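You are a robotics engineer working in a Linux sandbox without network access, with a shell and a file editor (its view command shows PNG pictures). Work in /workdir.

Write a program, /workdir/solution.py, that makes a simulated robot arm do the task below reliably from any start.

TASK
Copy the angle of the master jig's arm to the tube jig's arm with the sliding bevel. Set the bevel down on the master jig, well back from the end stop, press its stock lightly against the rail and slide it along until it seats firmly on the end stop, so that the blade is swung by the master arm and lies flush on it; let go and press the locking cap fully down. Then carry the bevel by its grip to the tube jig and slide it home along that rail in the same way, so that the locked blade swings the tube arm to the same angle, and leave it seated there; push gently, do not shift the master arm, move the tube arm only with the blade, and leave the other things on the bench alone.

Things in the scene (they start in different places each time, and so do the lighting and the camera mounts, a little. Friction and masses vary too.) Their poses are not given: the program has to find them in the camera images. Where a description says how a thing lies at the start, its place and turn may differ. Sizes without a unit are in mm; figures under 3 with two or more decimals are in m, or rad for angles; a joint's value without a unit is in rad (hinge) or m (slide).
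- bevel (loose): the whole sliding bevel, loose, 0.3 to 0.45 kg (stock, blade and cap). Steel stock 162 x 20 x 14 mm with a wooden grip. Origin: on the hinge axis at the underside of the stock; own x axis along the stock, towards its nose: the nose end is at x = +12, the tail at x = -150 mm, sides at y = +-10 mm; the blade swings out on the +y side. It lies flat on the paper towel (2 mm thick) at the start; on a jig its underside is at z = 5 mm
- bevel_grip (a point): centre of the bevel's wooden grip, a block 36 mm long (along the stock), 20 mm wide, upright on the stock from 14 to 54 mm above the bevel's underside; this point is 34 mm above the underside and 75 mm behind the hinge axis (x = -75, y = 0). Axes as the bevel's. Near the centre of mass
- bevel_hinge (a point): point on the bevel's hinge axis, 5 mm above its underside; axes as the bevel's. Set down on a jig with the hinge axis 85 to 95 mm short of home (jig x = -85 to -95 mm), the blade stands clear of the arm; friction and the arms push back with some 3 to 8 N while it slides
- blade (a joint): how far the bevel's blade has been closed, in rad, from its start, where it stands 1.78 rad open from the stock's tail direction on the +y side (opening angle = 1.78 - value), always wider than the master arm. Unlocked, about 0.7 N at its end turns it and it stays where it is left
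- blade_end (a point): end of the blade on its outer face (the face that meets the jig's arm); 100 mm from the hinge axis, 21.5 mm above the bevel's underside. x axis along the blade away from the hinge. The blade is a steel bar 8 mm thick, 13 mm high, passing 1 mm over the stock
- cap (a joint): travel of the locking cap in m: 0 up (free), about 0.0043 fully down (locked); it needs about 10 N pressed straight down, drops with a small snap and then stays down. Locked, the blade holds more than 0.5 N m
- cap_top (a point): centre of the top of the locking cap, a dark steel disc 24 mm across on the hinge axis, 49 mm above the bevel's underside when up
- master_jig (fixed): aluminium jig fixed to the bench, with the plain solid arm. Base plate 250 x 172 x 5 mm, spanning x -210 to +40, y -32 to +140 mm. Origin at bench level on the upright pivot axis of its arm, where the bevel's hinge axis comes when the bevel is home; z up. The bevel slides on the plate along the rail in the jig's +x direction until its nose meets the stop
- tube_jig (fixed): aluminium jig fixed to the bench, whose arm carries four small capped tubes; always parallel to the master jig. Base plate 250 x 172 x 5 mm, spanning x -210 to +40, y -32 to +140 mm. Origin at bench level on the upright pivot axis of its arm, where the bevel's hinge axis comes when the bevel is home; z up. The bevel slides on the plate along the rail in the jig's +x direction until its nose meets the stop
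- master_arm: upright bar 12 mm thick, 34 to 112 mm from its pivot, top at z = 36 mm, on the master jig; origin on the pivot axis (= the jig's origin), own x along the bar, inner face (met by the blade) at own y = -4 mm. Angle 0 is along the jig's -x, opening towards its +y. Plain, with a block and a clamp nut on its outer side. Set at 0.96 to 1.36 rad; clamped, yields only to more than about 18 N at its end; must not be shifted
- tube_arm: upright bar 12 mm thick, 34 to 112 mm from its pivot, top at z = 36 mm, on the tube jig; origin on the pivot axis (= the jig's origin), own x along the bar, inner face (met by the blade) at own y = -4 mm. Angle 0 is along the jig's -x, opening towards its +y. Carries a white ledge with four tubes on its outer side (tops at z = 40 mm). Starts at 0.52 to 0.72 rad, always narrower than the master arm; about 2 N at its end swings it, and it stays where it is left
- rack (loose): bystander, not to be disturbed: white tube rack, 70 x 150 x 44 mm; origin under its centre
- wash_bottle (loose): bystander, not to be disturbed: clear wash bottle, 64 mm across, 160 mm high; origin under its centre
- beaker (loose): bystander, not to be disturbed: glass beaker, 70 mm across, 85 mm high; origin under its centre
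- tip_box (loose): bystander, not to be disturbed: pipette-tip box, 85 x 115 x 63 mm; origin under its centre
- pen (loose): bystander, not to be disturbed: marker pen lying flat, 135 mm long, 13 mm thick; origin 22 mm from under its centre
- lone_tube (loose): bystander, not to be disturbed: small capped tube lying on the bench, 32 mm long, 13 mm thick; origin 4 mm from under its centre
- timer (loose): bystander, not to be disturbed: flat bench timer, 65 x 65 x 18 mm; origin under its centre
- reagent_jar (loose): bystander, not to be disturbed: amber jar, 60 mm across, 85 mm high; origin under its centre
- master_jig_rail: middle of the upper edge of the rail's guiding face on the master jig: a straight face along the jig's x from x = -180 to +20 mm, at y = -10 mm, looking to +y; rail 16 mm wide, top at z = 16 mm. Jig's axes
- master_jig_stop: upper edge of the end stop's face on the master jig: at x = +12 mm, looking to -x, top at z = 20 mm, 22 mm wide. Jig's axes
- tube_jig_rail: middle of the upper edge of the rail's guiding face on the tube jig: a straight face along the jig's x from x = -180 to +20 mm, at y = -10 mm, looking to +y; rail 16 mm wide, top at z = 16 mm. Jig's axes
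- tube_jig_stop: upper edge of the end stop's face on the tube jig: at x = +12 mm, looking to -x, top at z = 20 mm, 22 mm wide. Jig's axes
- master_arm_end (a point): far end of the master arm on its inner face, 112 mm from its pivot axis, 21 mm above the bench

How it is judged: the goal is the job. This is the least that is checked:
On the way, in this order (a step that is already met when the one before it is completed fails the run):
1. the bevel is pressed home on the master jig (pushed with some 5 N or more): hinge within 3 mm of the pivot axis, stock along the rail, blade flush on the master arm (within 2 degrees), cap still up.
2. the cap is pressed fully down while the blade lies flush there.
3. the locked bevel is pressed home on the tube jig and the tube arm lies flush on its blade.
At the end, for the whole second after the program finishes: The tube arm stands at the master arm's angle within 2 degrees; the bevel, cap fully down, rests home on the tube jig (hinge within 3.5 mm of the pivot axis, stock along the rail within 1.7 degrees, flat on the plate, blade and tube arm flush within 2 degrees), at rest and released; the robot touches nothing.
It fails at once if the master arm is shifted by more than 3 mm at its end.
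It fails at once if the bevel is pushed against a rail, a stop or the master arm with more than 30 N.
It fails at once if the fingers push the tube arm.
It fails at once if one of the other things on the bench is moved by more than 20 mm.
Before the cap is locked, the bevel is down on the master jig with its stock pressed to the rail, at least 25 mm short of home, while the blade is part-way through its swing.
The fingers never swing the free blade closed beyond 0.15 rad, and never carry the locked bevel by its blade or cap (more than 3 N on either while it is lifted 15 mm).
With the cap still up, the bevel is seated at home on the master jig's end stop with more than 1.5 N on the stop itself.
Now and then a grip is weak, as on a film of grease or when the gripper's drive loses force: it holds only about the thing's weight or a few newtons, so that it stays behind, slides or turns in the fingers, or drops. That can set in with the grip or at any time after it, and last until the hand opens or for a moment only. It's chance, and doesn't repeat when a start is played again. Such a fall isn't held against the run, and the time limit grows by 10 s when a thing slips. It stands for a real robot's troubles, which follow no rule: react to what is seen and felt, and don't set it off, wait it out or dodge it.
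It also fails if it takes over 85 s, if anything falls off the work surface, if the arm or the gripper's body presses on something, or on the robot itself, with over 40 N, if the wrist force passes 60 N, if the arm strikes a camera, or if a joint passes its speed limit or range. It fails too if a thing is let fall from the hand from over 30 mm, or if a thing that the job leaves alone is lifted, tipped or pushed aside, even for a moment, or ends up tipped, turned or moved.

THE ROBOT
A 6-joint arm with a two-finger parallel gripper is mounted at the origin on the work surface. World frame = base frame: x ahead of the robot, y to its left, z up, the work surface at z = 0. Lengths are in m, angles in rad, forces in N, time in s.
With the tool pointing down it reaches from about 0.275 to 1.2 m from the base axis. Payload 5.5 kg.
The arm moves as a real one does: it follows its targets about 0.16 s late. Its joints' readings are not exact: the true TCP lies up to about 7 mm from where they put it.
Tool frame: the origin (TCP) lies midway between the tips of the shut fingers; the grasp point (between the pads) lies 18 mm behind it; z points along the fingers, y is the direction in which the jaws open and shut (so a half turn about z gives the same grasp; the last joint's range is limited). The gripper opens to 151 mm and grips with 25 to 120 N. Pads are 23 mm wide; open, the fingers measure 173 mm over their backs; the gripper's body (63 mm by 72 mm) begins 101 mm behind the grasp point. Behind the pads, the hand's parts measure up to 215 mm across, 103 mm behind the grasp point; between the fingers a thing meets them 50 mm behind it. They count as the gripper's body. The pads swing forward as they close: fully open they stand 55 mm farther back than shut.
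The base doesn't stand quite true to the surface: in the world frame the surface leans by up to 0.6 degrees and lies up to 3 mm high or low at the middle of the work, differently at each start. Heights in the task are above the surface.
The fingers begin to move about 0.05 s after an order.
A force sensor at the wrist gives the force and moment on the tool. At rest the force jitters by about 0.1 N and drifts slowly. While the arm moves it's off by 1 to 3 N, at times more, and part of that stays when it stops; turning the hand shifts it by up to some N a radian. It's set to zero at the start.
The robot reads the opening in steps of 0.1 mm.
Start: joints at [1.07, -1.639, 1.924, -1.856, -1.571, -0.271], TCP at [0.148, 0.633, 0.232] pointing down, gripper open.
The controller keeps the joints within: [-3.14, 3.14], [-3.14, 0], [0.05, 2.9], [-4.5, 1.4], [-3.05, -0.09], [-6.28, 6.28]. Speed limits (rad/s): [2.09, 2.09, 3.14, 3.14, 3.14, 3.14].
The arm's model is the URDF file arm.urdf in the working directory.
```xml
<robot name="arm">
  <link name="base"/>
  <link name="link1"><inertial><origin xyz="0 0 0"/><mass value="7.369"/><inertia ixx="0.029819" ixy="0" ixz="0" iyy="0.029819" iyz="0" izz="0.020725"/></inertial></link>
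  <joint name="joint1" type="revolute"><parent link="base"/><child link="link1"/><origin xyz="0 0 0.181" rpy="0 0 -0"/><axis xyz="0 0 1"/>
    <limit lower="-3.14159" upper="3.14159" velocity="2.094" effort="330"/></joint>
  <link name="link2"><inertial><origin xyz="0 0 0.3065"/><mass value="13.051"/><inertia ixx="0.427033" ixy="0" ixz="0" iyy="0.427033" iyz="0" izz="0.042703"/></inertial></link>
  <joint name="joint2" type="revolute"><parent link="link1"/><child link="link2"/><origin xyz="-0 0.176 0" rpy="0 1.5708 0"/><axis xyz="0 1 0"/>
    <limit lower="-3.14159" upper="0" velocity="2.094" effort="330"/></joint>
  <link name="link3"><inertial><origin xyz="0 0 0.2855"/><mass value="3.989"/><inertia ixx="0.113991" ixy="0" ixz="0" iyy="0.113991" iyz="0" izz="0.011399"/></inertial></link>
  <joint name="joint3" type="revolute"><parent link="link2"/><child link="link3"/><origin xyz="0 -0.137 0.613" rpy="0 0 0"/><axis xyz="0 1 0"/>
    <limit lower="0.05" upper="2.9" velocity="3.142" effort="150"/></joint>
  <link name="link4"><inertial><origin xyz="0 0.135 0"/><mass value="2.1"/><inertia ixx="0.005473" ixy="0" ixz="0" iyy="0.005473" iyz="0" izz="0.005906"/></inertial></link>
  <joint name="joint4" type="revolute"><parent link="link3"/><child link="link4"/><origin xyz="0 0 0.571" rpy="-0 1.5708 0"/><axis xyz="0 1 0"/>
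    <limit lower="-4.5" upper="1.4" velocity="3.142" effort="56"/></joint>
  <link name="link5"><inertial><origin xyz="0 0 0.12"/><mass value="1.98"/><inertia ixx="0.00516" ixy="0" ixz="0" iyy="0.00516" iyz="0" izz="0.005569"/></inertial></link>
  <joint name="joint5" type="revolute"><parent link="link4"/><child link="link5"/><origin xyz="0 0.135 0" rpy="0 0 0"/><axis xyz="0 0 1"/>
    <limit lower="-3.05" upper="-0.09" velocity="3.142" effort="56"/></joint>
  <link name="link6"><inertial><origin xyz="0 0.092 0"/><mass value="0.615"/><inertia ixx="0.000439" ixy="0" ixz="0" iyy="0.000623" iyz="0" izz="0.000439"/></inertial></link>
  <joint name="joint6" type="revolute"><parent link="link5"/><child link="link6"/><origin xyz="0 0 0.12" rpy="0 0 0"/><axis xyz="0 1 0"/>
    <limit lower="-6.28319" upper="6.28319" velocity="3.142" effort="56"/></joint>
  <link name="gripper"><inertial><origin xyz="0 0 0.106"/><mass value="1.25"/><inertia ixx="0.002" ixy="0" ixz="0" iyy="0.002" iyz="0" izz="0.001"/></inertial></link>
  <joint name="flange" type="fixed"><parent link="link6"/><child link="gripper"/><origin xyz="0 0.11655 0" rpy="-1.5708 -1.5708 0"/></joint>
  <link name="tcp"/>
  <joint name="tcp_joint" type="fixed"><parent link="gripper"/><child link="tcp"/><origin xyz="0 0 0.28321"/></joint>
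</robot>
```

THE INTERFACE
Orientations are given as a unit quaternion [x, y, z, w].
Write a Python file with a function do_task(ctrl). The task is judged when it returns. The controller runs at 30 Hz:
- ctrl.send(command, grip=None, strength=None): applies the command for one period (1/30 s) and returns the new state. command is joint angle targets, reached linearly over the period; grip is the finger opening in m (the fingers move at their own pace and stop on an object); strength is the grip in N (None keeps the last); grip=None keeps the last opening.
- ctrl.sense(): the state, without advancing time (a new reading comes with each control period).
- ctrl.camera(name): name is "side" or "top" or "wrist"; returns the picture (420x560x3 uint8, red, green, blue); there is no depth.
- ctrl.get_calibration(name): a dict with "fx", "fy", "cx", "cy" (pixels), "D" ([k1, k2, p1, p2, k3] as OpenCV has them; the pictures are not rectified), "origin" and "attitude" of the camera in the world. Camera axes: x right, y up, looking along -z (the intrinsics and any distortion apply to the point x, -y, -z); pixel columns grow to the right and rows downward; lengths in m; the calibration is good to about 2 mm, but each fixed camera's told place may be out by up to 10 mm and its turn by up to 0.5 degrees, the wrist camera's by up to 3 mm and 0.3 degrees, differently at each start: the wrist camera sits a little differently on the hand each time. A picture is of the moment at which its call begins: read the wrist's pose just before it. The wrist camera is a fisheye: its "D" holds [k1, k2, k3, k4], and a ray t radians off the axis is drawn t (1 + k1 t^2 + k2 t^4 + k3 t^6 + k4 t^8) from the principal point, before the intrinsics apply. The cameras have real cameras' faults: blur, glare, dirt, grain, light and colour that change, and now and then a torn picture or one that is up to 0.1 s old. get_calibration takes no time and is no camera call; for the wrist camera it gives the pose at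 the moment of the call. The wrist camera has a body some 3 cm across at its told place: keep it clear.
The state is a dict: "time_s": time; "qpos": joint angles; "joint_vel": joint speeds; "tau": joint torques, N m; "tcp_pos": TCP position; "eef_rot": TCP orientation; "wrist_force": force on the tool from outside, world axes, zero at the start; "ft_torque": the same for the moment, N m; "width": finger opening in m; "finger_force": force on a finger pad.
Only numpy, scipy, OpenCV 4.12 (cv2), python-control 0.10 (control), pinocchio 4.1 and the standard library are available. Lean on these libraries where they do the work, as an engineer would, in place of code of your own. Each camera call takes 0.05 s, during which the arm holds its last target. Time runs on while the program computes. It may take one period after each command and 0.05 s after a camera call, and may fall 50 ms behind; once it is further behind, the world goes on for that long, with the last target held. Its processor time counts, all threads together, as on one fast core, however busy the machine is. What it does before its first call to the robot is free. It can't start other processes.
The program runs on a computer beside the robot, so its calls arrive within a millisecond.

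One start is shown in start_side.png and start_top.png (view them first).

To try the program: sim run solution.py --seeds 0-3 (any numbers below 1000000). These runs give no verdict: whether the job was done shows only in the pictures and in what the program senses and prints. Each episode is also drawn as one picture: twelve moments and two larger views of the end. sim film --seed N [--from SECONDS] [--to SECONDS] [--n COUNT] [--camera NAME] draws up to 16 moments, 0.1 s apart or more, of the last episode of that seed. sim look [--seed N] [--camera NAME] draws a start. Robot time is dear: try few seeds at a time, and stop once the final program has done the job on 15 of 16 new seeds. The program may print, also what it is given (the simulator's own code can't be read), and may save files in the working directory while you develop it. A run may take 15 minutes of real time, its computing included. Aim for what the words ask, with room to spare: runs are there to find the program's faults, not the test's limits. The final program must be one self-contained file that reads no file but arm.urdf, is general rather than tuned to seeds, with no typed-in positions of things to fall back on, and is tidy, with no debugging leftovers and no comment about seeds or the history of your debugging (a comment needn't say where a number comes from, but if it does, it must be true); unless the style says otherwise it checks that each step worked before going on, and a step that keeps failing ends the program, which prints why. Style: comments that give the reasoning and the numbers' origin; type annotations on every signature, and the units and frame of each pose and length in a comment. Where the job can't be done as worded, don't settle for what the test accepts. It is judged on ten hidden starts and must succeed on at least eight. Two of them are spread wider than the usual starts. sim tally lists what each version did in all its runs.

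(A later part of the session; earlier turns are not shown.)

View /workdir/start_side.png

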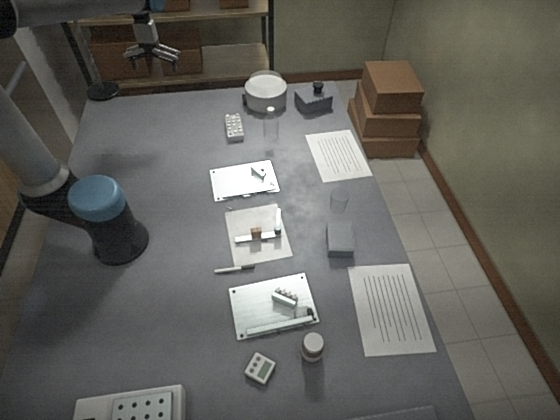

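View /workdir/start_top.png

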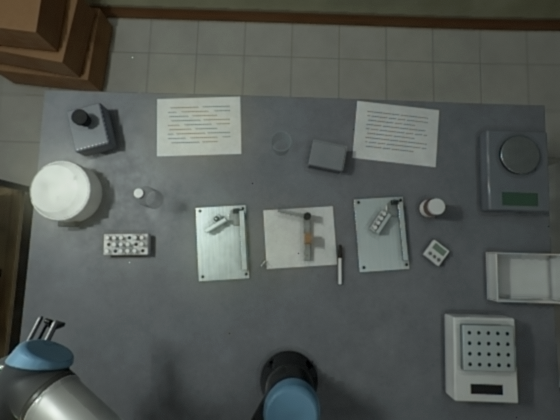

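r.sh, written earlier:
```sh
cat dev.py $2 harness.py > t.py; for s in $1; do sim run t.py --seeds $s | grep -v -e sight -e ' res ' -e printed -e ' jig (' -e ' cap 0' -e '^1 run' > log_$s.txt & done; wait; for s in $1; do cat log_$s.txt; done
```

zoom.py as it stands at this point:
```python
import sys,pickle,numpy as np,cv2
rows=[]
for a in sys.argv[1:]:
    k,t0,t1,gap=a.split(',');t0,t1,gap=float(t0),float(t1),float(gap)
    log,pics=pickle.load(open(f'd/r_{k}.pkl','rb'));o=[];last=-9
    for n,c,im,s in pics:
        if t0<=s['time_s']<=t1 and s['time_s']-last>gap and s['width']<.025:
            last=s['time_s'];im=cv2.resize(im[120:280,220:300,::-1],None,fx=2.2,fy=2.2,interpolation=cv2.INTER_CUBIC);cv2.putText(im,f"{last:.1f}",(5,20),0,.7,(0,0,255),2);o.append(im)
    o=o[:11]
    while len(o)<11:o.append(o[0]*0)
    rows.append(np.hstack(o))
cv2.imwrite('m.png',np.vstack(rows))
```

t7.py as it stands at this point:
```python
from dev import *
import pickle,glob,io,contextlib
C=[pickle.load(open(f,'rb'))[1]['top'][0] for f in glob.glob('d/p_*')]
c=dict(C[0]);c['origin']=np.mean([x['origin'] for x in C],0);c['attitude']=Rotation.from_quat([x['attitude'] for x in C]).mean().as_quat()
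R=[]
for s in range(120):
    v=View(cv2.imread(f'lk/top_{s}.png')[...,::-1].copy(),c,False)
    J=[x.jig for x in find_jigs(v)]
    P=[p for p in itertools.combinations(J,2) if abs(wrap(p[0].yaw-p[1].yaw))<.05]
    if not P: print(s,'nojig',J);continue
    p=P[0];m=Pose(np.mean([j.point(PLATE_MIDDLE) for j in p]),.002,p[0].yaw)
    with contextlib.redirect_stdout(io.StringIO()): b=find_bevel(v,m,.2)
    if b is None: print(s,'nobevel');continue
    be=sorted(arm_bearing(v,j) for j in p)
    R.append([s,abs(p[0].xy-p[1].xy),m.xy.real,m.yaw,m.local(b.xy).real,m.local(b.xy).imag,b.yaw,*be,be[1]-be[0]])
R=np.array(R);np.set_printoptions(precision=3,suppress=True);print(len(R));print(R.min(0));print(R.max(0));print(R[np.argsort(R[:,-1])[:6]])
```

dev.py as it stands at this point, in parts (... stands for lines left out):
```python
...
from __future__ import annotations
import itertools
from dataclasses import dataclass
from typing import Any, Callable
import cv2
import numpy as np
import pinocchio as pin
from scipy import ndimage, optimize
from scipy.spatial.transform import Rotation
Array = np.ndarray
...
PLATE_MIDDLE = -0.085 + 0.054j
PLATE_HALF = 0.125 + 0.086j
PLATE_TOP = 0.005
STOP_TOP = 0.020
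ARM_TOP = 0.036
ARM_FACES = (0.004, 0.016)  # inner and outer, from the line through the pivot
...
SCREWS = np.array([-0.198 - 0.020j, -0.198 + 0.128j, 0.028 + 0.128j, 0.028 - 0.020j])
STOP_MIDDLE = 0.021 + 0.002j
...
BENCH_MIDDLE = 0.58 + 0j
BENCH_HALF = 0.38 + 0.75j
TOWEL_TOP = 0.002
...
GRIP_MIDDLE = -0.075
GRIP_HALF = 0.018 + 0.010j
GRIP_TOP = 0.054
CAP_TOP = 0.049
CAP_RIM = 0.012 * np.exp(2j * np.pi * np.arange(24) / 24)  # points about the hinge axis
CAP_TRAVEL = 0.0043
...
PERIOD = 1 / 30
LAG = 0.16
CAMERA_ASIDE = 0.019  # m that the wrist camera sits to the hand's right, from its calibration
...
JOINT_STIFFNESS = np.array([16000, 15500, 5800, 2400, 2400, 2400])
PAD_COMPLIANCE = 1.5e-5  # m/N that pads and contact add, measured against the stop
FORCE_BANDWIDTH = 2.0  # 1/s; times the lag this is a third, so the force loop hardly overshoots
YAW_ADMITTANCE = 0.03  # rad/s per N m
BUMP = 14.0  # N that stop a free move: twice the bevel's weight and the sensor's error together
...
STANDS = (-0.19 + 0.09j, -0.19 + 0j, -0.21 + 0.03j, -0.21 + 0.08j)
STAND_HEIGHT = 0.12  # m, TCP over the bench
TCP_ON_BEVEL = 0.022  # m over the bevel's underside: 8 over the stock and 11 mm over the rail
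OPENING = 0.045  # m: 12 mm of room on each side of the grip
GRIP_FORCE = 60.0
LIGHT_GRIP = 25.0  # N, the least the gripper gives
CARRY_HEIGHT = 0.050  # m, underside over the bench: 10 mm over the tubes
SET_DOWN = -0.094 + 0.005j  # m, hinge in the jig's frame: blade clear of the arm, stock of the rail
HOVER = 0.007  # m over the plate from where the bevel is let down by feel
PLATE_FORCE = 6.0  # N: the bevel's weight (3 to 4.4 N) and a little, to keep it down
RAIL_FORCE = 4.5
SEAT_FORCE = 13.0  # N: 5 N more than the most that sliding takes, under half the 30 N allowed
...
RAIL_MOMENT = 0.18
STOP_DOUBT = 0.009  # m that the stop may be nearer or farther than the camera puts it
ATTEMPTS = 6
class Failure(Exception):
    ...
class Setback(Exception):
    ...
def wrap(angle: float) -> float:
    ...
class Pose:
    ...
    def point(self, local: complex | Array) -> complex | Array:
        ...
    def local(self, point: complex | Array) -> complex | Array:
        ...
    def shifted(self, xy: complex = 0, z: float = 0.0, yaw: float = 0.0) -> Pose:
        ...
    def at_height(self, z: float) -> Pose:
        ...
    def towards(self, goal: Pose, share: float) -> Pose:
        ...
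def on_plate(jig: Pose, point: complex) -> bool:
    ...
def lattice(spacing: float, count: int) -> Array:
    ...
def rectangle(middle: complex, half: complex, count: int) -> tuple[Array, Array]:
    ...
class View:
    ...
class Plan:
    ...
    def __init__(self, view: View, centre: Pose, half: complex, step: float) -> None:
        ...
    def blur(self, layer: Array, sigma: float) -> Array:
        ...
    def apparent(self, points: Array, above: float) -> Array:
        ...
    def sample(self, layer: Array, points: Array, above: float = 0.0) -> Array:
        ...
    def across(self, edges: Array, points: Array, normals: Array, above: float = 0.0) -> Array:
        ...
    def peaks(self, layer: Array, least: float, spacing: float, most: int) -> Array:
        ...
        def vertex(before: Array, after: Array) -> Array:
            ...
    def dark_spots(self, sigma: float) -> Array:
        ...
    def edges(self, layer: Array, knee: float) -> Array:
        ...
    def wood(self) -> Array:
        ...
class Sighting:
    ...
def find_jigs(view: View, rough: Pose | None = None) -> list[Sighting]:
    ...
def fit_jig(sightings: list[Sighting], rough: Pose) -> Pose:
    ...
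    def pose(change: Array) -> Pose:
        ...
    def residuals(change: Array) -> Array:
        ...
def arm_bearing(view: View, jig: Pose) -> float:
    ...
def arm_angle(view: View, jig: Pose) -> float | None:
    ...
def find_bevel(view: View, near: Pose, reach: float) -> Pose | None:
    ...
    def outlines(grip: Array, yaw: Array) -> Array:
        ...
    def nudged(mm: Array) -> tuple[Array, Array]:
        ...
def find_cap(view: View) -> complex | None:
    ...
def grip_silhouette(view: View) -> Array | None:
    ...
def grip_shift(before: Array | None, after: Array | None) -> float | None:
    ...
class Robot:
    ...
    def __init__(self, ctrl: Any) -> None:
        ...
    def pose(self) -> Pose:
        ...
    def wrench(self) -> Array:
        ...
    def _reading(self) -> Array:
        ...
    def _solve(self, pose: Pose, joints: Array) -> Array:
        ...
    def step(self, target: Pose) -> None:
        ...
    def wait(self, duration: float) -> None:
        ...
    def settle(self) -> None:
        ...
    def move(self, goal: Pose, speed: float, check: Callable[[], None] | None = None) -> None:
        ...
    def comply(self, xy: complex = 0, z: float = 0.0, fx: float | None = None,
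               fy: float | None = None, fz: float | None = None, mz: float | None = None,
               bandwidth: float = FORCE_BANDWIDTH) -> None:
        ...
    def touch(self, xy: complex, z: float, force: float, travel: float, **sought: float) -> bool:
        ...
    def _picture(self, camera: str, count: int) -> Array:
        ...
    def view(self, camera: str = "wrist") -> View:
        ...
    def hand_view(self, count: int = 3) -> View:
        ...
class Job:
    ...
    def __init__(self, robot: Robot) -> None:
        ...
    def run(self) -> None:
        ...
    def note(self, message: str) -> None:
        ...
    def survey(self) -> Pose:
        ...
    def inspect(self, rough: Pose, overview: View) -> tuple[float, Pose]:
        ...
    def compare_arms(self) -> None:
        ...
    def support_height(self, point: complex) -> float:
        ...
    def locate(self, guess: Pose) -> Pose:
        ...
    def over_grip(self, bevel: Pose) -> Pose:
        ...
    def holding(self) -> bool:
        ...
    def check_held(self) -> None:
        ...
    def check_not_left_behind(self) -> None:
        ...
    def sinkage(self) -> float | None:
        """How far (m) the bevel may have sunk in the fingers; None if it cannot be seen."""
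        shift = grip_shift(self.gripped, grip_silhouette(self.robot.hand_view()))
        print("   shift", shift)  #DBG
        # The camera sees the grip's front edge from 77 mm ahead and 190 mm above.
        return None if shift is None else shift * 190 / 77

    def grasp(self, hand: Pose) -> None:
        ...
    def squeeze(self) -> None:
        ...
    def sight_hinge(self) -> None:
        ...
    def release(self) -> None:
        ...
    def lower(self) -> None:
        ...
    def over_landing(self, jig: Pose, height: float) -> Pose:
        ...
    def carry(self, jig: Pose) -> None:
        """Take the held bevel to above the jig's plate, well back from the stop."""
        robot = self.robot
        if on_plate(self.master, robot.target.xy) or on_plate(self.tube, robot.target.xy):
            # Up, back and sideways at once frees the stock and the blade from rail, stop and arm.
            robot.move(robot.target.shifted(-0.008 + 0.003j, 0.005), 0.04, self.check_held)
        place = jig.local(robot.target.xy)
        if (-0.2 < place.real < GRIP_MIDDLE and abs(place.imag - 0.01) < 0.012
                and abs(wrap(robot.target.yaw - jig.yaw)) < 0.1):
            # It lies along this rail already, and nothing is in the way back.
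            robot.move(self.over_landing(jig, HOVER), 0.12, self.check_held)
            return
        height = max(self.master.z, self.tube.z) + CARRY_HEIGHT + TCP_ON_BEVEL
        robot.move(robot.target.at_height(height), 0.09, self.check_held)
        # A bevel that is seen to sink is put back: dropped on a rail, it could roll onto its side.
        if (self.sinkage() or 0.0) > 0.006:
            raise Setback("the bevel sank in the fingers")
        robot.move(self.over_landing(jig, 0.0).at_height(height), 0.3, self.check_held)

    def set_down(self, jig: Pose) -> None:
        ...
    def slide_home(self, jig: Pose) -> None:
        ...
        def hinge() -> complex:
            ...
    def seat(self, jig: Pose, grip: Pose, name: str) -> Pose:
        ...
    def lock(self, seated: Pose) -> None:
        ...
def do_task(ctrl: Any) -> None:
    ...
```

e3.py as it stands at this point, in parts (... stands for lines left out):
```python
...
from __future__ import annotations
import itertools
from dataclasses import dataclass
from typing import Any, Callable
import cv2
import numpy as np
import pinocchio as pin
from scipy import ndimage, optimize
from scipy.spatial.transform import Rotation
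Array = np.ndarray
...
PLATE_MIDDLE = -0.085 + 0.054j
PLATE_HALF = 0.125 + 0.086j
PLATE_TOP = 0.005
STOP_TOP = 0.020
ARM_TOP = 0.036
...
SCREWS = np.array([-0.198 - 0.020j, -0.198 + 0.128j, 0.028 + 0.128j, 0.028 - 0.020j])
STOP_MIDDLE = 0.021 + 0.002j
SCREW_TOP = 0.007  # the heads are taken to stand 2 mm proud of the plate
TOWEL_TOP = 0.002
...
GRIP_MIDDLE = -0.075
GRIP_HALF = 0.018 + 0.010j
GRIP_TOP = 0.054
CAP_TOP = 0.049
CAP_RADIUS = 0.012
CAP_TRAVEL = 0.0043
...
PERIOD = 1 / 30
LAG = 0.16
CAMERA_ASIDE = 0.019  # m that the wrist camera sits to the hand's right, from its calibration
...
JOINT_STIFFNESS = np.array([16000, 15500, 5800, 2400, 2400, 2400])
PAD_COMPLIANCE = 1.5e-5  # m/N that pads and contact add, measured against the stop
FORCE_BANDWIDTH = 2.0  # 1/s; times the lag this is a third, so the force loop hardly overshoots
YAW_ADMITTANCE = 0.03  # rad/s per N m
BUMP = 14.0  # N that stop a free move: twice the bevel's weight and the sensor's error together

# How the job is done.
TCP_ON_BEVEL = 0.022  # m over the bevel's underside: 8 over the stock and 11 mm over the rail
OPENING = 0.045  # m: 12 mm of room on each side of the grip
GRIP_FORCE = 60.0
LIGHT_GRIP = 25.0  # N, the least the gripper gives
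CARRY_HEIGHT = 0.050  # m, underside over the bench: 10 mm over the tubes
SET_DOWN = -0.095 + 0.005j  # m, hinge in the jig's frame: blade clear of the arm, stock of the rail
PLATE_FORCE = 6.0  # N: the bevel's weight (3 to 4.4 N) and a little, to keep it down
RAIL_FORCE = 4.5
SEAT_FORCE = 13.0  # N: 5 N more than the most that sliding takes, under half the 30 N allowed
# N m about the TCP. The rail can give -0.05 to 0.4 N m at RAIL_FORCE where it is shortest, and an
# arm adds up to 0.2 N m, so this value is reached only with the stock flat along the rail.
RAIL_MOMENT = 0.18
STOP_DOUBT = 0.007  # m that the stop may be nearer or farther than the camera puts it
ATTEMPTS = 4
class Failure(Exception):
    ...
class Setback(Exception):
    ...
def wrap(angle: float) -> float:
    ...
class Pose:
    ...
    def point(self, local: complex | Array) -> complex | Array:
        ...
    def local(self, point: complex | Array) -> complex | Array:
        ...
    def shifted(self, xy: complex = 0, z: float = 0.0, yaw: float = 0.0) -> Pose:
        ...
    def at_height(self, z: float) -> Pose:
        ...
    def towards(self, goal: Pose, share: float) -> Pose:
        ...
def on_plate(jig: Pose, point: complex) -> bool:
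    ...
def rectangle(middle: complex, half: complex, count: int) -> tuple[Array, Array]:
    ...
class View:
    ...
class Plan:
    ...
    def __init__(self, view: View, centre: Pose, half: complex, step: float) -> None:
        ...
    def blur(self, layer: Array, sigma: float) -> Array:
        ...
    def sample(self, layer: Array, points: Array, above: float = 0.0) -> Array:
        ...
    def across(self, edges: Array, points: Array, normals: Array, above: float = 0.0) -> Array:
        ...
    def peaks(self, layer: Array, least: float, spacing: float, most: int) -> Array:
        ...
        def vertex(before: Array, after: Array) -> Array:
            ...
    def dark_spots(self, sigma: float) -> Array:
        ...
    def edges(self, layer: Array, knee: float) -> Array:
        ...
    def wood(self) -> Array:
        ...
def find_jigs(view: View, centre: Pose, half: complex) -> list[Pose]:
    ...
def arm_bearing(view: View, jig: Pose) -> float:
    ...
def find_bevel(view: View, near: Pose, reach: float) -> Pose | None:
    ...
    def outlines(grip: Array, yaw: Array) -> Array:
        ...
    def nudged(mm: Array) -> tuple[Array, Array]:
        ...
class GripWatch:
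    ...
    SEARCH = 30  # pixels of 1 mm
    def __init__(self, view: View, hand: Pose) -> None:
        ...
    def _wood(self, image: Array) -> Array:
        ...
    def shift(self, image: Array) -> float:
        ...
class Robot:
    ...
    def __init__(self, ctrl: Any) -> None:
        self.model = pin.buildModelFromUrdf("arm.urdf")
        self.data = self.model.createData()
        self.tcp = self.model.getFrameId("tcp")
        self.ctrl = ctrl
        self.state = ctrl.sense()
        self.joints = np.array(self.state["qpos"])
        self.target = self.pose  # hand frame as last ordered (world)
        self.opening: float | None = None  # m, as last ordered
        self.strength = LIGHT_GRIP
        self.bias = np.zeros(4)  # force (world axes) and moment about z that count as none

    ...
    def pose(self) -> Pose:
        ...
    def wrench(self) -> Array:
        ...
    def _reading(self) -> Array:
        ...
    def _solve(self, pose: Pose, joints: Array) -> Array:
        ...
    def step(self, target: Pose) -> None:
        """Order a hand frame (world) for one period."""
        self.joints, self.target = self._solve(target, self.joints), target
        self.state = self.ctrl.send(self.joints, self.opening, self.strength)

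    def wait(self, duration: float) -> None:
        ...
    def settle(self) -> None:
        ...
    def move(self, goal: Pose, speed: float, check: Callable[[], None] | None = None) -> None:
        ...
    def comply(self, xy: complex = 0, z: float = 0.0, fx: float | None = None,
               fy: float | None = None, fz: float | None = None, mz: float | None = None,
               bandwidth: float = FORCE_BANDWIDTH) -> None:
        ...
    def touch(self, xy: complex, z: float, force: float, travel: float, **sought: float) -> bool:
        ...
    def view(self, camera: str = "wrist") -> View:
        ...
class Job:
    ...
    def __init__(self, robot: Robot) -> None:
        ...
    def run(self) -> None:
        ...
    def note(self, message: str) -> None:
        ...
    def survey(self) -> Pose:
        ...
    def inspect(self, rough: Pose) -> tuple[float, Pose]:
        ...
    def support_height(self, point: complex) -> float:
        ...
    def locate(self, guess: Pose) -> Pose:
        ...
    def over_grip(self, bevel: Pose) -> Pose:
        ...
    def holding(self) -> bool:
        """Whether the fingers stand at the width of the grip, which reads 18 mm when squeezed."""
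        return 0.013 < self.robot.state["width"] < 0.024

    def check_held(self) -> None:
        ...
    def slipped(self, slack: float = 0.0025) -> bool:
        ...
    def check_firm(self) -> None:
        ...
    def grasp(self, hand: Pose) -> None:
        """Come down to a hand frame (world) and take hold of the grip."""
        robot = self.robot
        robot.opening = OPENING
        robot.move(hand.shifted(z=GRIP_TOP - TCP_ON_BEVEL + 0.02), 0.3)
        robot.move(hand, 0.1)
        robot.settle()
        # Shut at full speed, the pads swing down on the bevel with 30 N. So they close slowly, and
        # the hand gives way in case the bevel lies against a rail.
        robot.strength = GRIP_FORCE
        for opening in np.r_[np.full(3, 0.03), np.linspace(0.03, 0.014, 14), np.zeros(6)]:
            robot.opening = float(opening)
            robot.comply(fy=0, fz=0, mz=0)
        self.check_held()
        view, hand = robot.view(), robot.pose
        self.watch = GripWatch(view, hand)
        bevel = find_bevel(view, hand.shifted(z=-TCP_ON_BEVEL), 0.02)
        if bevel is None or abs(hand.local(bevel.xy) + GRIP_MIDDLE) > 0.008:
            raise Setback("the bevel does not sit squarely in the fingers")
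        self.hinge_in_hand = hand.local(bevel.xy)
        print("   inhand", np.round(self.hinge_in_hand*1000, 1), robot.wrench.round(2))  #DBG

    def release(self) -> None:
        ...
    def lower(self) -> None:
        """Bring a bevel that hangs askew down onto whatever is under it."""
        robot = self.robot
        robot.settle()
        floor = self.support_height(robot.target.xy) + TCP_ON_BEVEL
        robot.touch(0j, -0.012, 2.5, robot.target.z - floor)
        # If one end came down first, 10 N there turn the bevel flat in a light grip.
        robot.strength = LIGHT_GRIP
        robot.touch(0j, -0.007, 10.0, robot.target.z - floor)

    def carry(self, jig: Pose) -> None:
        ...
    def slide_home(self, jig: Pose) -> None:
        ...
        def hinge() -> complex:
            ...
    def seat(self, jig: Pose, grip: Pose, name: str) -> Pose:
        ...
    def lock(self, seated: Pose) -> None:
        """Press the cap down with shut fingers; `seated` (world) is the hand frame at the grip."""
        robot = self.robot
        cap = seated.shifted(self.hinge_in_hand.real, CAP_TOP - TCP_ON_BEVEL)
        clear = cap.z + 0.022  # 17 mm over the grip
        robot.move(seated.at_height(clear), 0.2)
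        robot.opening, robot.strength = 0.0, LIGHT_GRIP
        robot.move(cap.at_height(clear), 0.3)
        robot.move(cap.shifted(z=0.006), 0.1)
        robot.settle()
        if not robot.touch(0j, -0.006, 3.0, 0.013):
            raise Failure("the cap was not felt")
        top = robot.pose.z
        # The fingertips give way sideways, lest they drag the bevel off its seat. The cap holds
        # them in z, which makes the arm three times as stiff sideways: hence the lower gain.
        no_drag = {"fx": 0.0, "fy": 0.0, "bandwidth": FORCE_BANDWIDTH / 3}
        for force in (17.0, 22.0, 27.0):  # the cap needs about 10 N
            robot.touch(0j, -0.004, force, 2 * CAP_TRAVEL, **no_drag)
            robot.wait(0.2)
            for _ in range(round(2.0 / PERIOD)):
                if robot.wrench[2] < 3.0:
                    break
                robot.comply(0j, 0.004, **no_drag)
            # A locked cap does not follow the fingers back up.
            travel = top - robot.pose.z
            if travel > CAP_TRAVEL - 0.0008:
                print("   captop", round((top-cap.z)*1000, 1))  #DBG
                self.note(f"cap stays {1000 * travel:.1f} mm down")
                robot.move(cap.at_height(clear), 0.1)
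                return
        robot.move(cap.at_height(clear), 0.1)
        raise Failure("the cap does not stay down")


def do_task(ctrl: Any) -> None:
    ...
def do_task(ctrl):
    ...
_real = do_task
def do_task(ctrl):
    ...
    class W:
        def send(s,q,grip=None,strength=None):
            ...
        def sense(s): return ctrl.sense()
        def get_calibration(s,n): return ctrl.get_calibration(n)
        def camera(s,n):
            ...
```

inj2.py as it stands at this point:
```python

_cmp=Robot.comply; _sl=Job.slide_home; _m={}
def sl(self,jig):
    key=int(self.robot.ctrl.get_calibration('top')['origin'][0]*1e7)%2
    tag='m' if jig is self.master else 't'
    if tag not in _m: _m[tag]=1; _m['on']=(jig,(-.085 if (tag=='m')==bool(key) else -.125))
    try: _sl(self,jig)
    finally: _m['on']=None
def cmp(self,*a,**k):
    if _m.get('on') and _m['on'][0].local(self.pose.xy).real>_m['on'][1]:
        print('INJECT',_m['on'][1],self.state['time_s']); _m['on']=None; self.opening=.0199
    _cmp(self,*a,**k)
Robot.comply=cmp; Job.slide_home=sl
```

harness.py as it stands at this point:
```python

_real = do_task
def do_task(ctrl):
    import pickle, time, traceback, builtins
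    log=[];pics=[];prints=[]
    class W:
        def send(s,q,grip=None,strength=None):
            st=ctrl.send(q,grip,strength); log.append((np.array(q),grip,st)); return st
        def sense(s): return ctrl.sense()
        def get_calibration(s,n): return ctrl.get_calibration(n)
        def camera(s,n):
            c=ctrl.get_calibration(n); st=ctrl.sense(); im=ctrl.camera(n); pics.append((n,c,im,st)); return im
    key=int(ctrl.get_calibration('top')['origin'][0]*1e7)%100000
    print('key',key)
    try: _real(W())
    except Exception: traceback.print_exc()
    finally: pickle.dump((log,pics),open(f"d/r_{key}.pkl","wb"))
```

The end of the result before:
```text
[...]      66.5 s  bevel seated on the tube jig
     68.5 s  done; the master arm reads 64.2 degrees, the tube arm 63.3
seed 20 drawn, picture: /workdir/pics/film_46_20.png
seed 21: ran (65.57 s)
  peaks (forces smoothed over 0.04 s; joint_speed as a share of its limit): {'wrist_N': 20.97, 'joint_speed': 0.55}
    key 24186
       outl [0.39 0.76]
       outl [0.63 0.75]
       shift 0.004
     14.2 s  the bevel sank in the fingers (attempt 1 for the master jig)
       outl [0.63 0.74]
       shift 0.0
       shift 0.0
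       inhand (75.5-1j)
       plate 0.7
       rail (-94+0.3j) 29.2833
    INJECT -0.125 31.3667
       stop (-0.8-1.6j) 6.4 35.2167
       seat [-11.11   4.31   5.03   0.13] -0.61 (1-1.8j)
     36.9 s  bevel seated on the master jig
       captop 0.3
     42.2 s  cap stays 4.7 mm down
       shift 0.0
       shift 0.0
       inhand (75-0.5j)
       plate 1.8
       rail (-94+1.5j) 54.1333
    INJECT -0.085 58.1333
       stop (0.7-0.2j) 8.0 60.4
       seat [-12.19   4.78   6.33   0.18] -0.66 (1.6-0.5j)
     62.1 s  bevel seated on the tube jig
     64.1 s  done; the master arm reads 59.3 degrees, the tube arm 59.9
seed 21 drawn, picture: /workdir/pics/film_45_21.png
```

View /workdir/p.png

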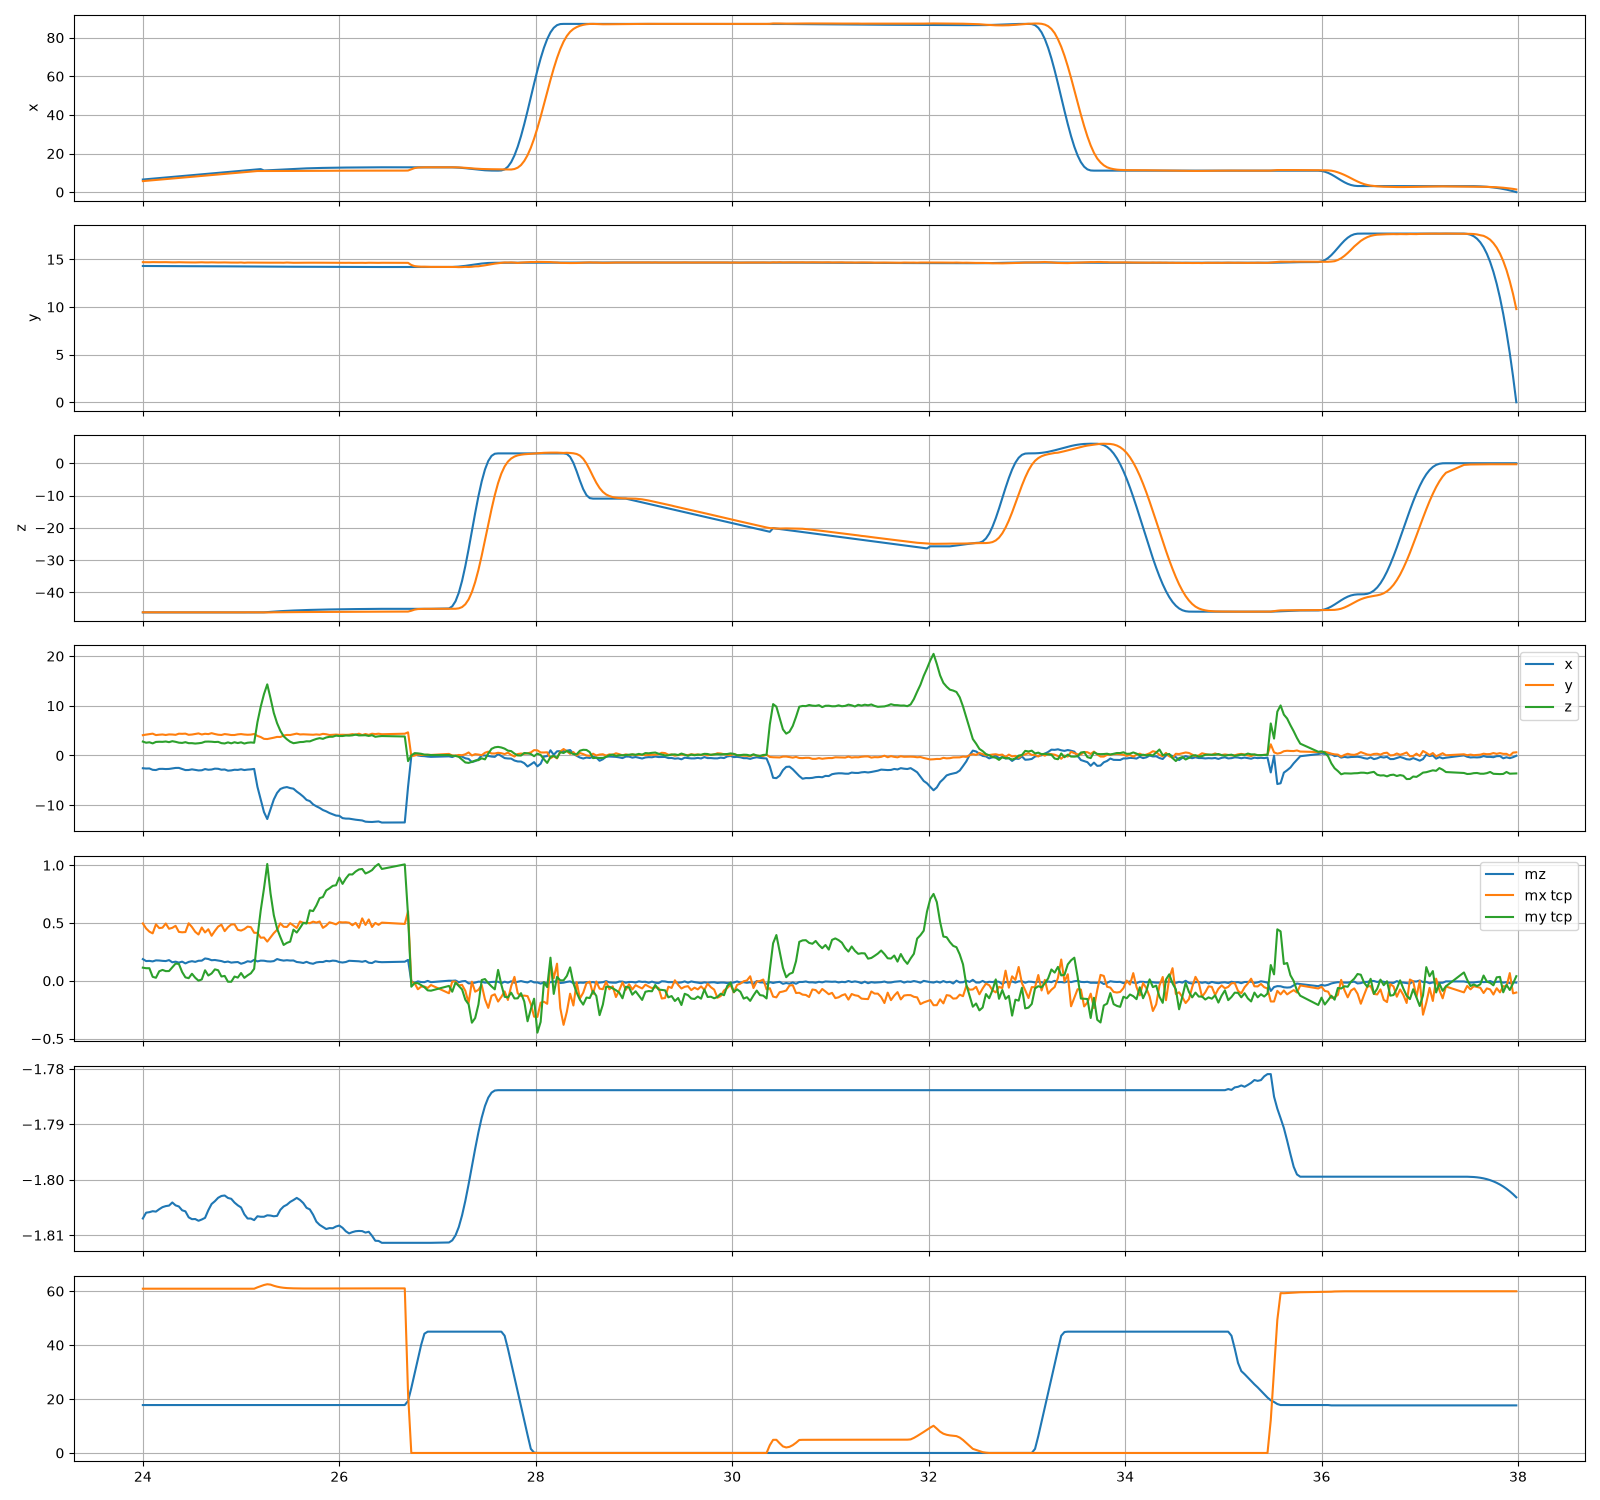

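```bash
cd /workdir; python zoom.py 41583,11,15,.5 24186,11,15,.5 63242,11,15,.5 6363,11,28,.7; python - <<'E'
import pickle,numpy as np,matplotlib.pyplot as plt
fig,a=plt.subplots(3,3,figsize=(18,10))
for i,k in enumerate((41583,24186,63242)):
    log,p=pickle.load(open(f'd/r_{k}.pkl','rb'));S=[l[2] for l in log if 11<l[2]['time_s']<20];t=[s['time_s'] for s in S]
    a[0,i].plot(t,[s['tcp_pos'][2] for s in S]);a[1,i].plot(t,[s['wrist_force'][2] for s in S]);a[2,i].plot(t,[s['finger_force'] for s in S],t,[s['width']*1e3 for s in S])
for x in a.ravel():x.grid()
plt.tight_layout();plt.savefig('p.png')
E
```

View /workdir/p.png

View /workdir/m.png

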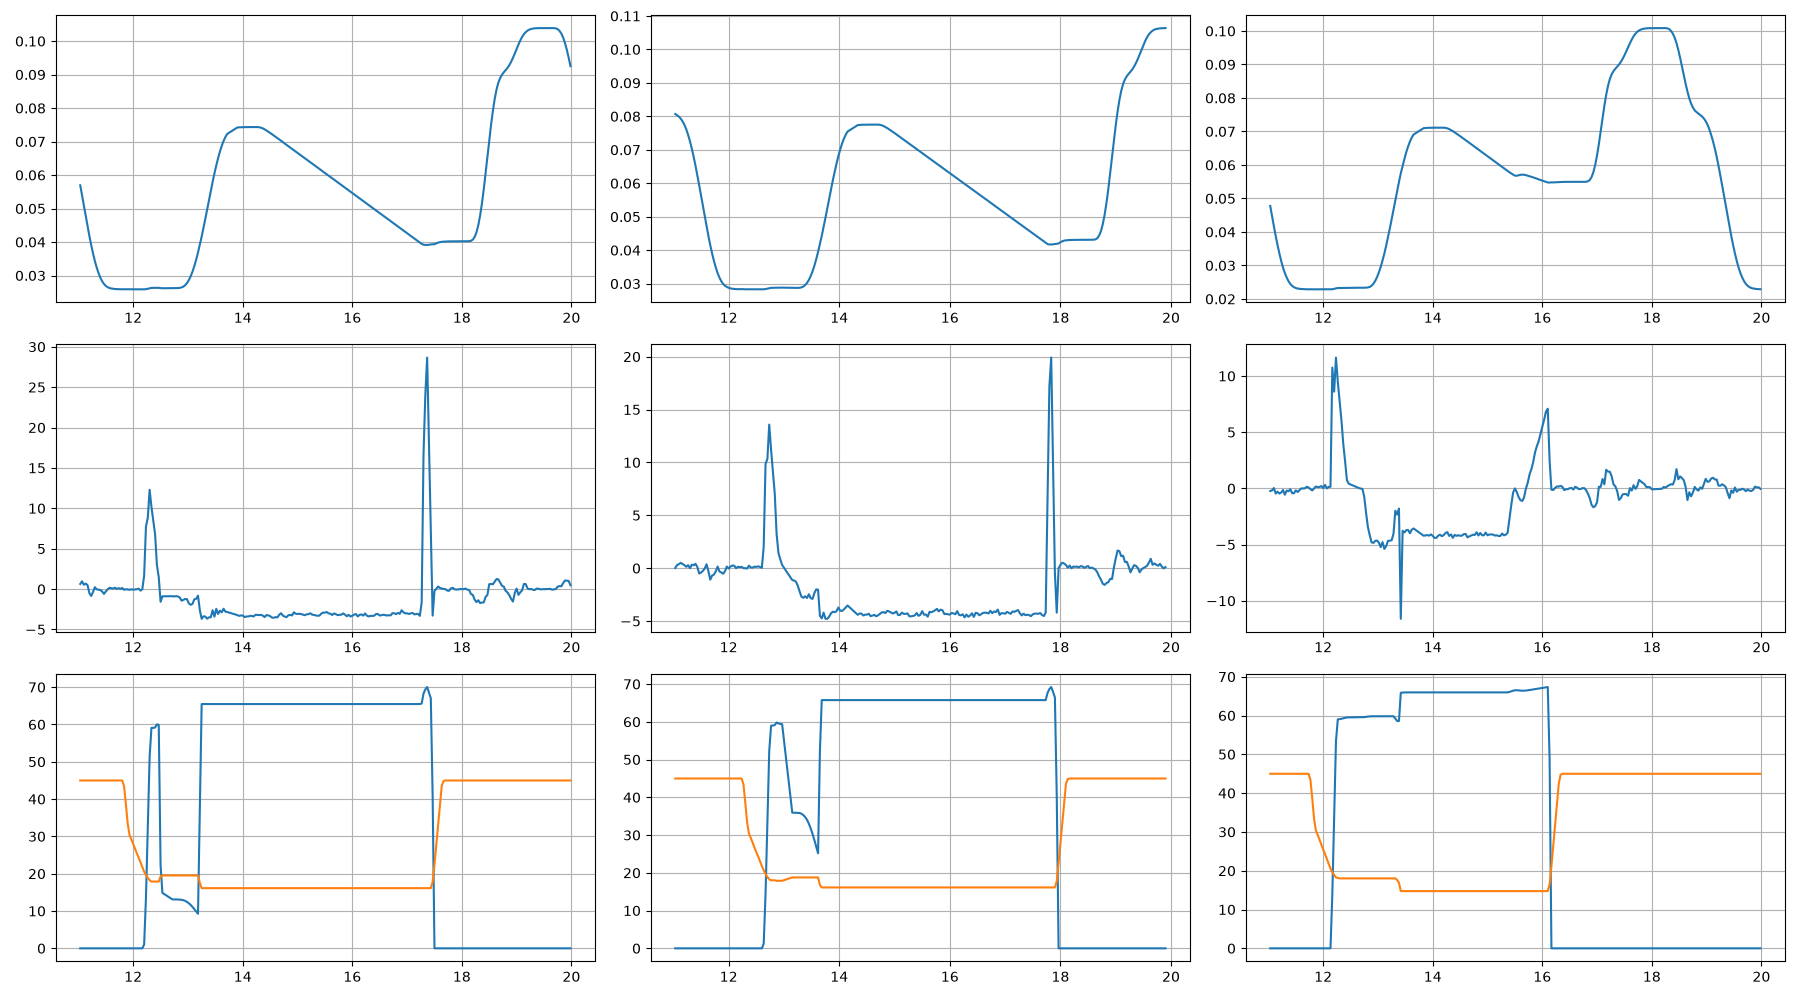

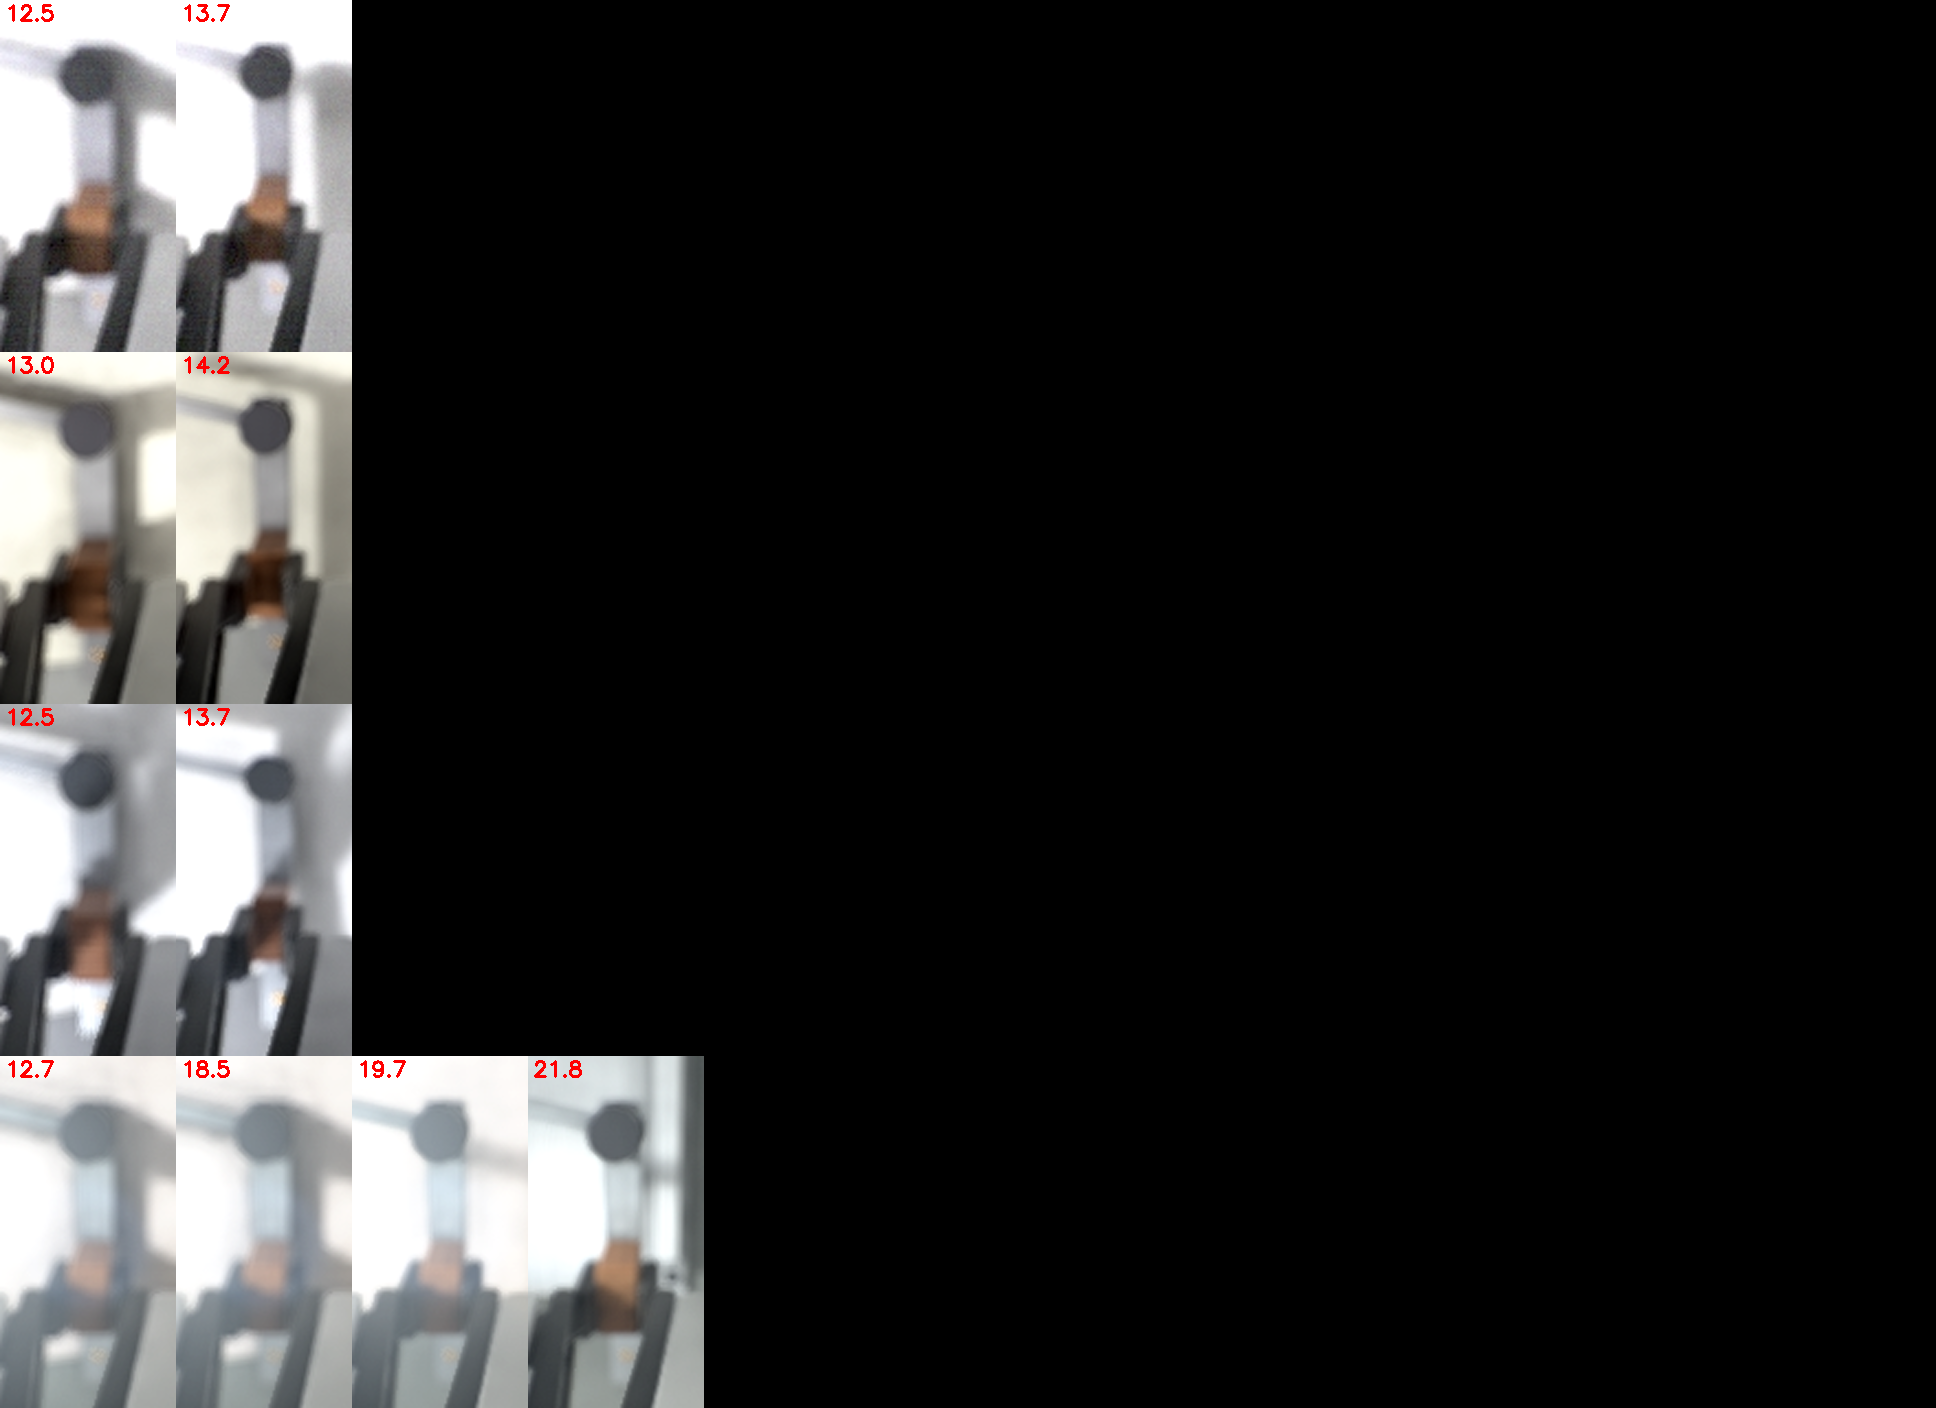

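```bash
cd /workdir; python - <<'E'
import pickle,glob,numpy as np
for f in sorted(glob.glob('d/r_*')):
    try: log,p=pickle.load(open(f,'rb'))
    except Exception: continue
    w=np.array([l[2]['width'] for l in log if l[2]['finger_force']>50])*1e3
    if len(w)>200: print(f[4:-4],np.percentile(w,[1,15,50,95]).round(1),end=' | ')
print()
from dev import *
C=[pickle.load(open(f,'rb'))[1]['top'][0] for f in glob.glob('d/p_*')]
c=dict(C[0]);c['origin']=np.mean([x['origin'] for x in C],0);c['attitude']=Rotation.from_quat([x['attitude'] for x in C]).mean().as_quat()
bad=0
for s in range(120):
    v=View(cv2.imread(f'lk/top_{s}.png')[...,::-1].copy(),c,False)
    J=sorted([x.jig for x in find_jigs(v)][:2],key=lambda j:arm_bearing(v,j));a=[arm_angle(v,j) for j in J]
    if None in a or a[0]>.8 or a[1]<.9: print(s,[round(arm_bearing(v,j),2) for j in J],a)
E
python - <<'E'
exec(open('ed.py').read())
rep('''        # The camera sees the grip's front edge from 77 mm ahead and 190 mm above.
        return None if shift is None else shift * 190 / 77''','''        # The camera sees the grip obliquely: slips measured by touch were 3 to 4 times the shift.
        return None if shift is None else 4 * shift''')
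rep('''        if (self.sinkage() or 0.0) > 0.006:
''','''        # With less of the grip between them, the pads also close further.
        if (self.sinkage() or 0.0) > 0.01 or robot.state["width"] < SQUEEZED_WIDTH - 0.0012:
''')
rep("is seen to sink is","sinks is")
rep('''LIGHT_GRIP = 25.0  # N, the least the gripper gives
''','''SQUEEZED_WIDTH = 0.018  # m that the fingers read on the 20 mm grip at GRIP_FORCE
''')
rep('''        self.strength = LIGHT_GRIP
''','')
rep("self.opening, self.strength)","self.opening, GRIP_FORCE)")
rep('''        robot.strength = GRIP_FORCE
''','')
rep('''        robot.touch(0j, -0.012, 2.5, robot.target.z - floor)
        # If one end came down first, 10 N there turn the bevel flat in a light grip.
        robot.strength = LIGHT_GRIP
        robot.touch(0j, -0.007, 10.0, robot.target.z - floor)
''','''        robot.touch(0j, -0.009, 2.5, robot.target.z - floor)
        robot.wait(LAG)
        # Pressing on makes sure that it is borne, and turns it flatter if one end came down first.
        robot.touch(0j, -0.006, 10.0, robot.target.z - floor)
''')
rep("robot.opening, robot.strength = 0.0, LIGHT_GRIP","robot.opening = 0.0")
rep('''width of the grip, which reads 18 mm when squeezed."""
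        return 0.013 < self.robot.state["width"] < 0.024''','''width of the grip."""
        return abs(self.robot.state["width"] - SQUEEZED_WIDTH) < 0.005''')
save()
E
sed -i 's/self.opening=.0199/self.opening=.0212/' inj2.py; sed -i 's/pics.append((n,c,im,st))/pics.append((n,c,im,st)) if len(pics)<110 else None/' harness.py; sh r.sh "90" inj2.py
```

```text
11040 [17.6 17.8 17.8 17.8] | 20482 [17.5 17.8 17.9 17.9] | 21942 [17.9 17.9 17.9 17.9] | 23627 [17.6 17.6 17.6 17.6] | 24186 [16.1 16.1 17.9 17.9] | 29945 [18. 18. 18. 18.] | 342 [17.8 17.8 17.8 17.8] | 38146 [17.6 17.6 17.6 17.6] | 41583 [16.1 17.8 17.8 17.8] | 52591 [17.9 18.  18.  18. ] | 527 [17.8 17.8 17.8 17.9] | 57183 [17.3 17.3 17.8 17.9] | 63242 [14.7 17.9 17.9 18. ] | 6363 [17.6 17.6 17.6 17.6] | 67167 [18.1 18.1 18.1 18.1] | 67737 [17.6 17.6 17.6 17.6] | 71051 [17.6 17.6 17.6 17.8] | 72806 [17.8 17.8 17.8 17.8] | 78135 [17.8 17.8 17.8 17.8] | 78755 [17.6 18.  18.  18.1] | 86268 [17.8 17.8 17.8 17.8] | 9133 [15.9 17.5 17.8 18.1] | 92524 [17.9 18.  18.  18. ] | 93678 [17.6 17.6 17.6 17.8] | 96268 [17.6 17.6 18.1 18.1] | 
seed 90: stopped at 81.40 s: the program stopped with an error, or used up its computing time (81.4 s)
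  peaks (forces smoothed over 0.04 s; joint_speed as a share of its limit): {'wrist_N': 21.19, 'joint_speed': 0.57}
    Traceback (most recent call last):
      File "/workdir/t.py", line 936, in do_task
        finally: pickle.dump((log,pics),open(f"d/r_{key}.pkl","wb"))
                 ~~~~~~~~~~~^^^^^^^^^^^^^^^^^^^^^^^^^^^^^^^^^^^^^^^^
    OSError: [Errno 27] File too large
    key 43441
       outl [0.09 0.47]
       outl [0.6  0.76]
       shift 0.0
       shift 0.0
       inhand (73.5+0.5j)
       plate -0.4
       rail (-94+0.8j) 18.9333
    INJECT -0.085 22.6833
     26.9 s  the stop was not felt (attempt 1 for the master jig)
       outl [0.59 0.53]
       shift 0.0
       inhand (70.5+2j)
       plate -0.3
       rail (-94+2.3j) 36.3333
       stop (-4+0j) 5.8 41.5667
       seat [-13.07   4.14   7.68   0.18] -0.65 (-2.1+0j)
     43.3 s  bevel seated on the master jig
       captop 2.1
     48.4 s  cap stays 4.7 mm down
       shift 0.0
       shift 0.001
       inhand (71+0j)
       plate 1.5
       rail (-94+0.7j) 60.65
    INJECT -0.125 62.6
     62.9 s  the fingers slid along the grip (attempt 1 for the tube jig)
       outl [0.58 0.72]
       shift 0.0
       inhand (73.5+0j)
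       plate 0.1
       rail (-94+1j) 71.8667
       stop (-2-1j) 8.4 77.5333
       seat [-12.68   4.88   6.85   0.18] -0.6 (-1.2-1.3j)
     79.2 s  bevel seated on the tube jig
     81.2 s  done; the master arm reads 68.2 degrees, the tube arm 69.6
seed 90 drawn, picture: /workdir/pics/film_47_90.png
```

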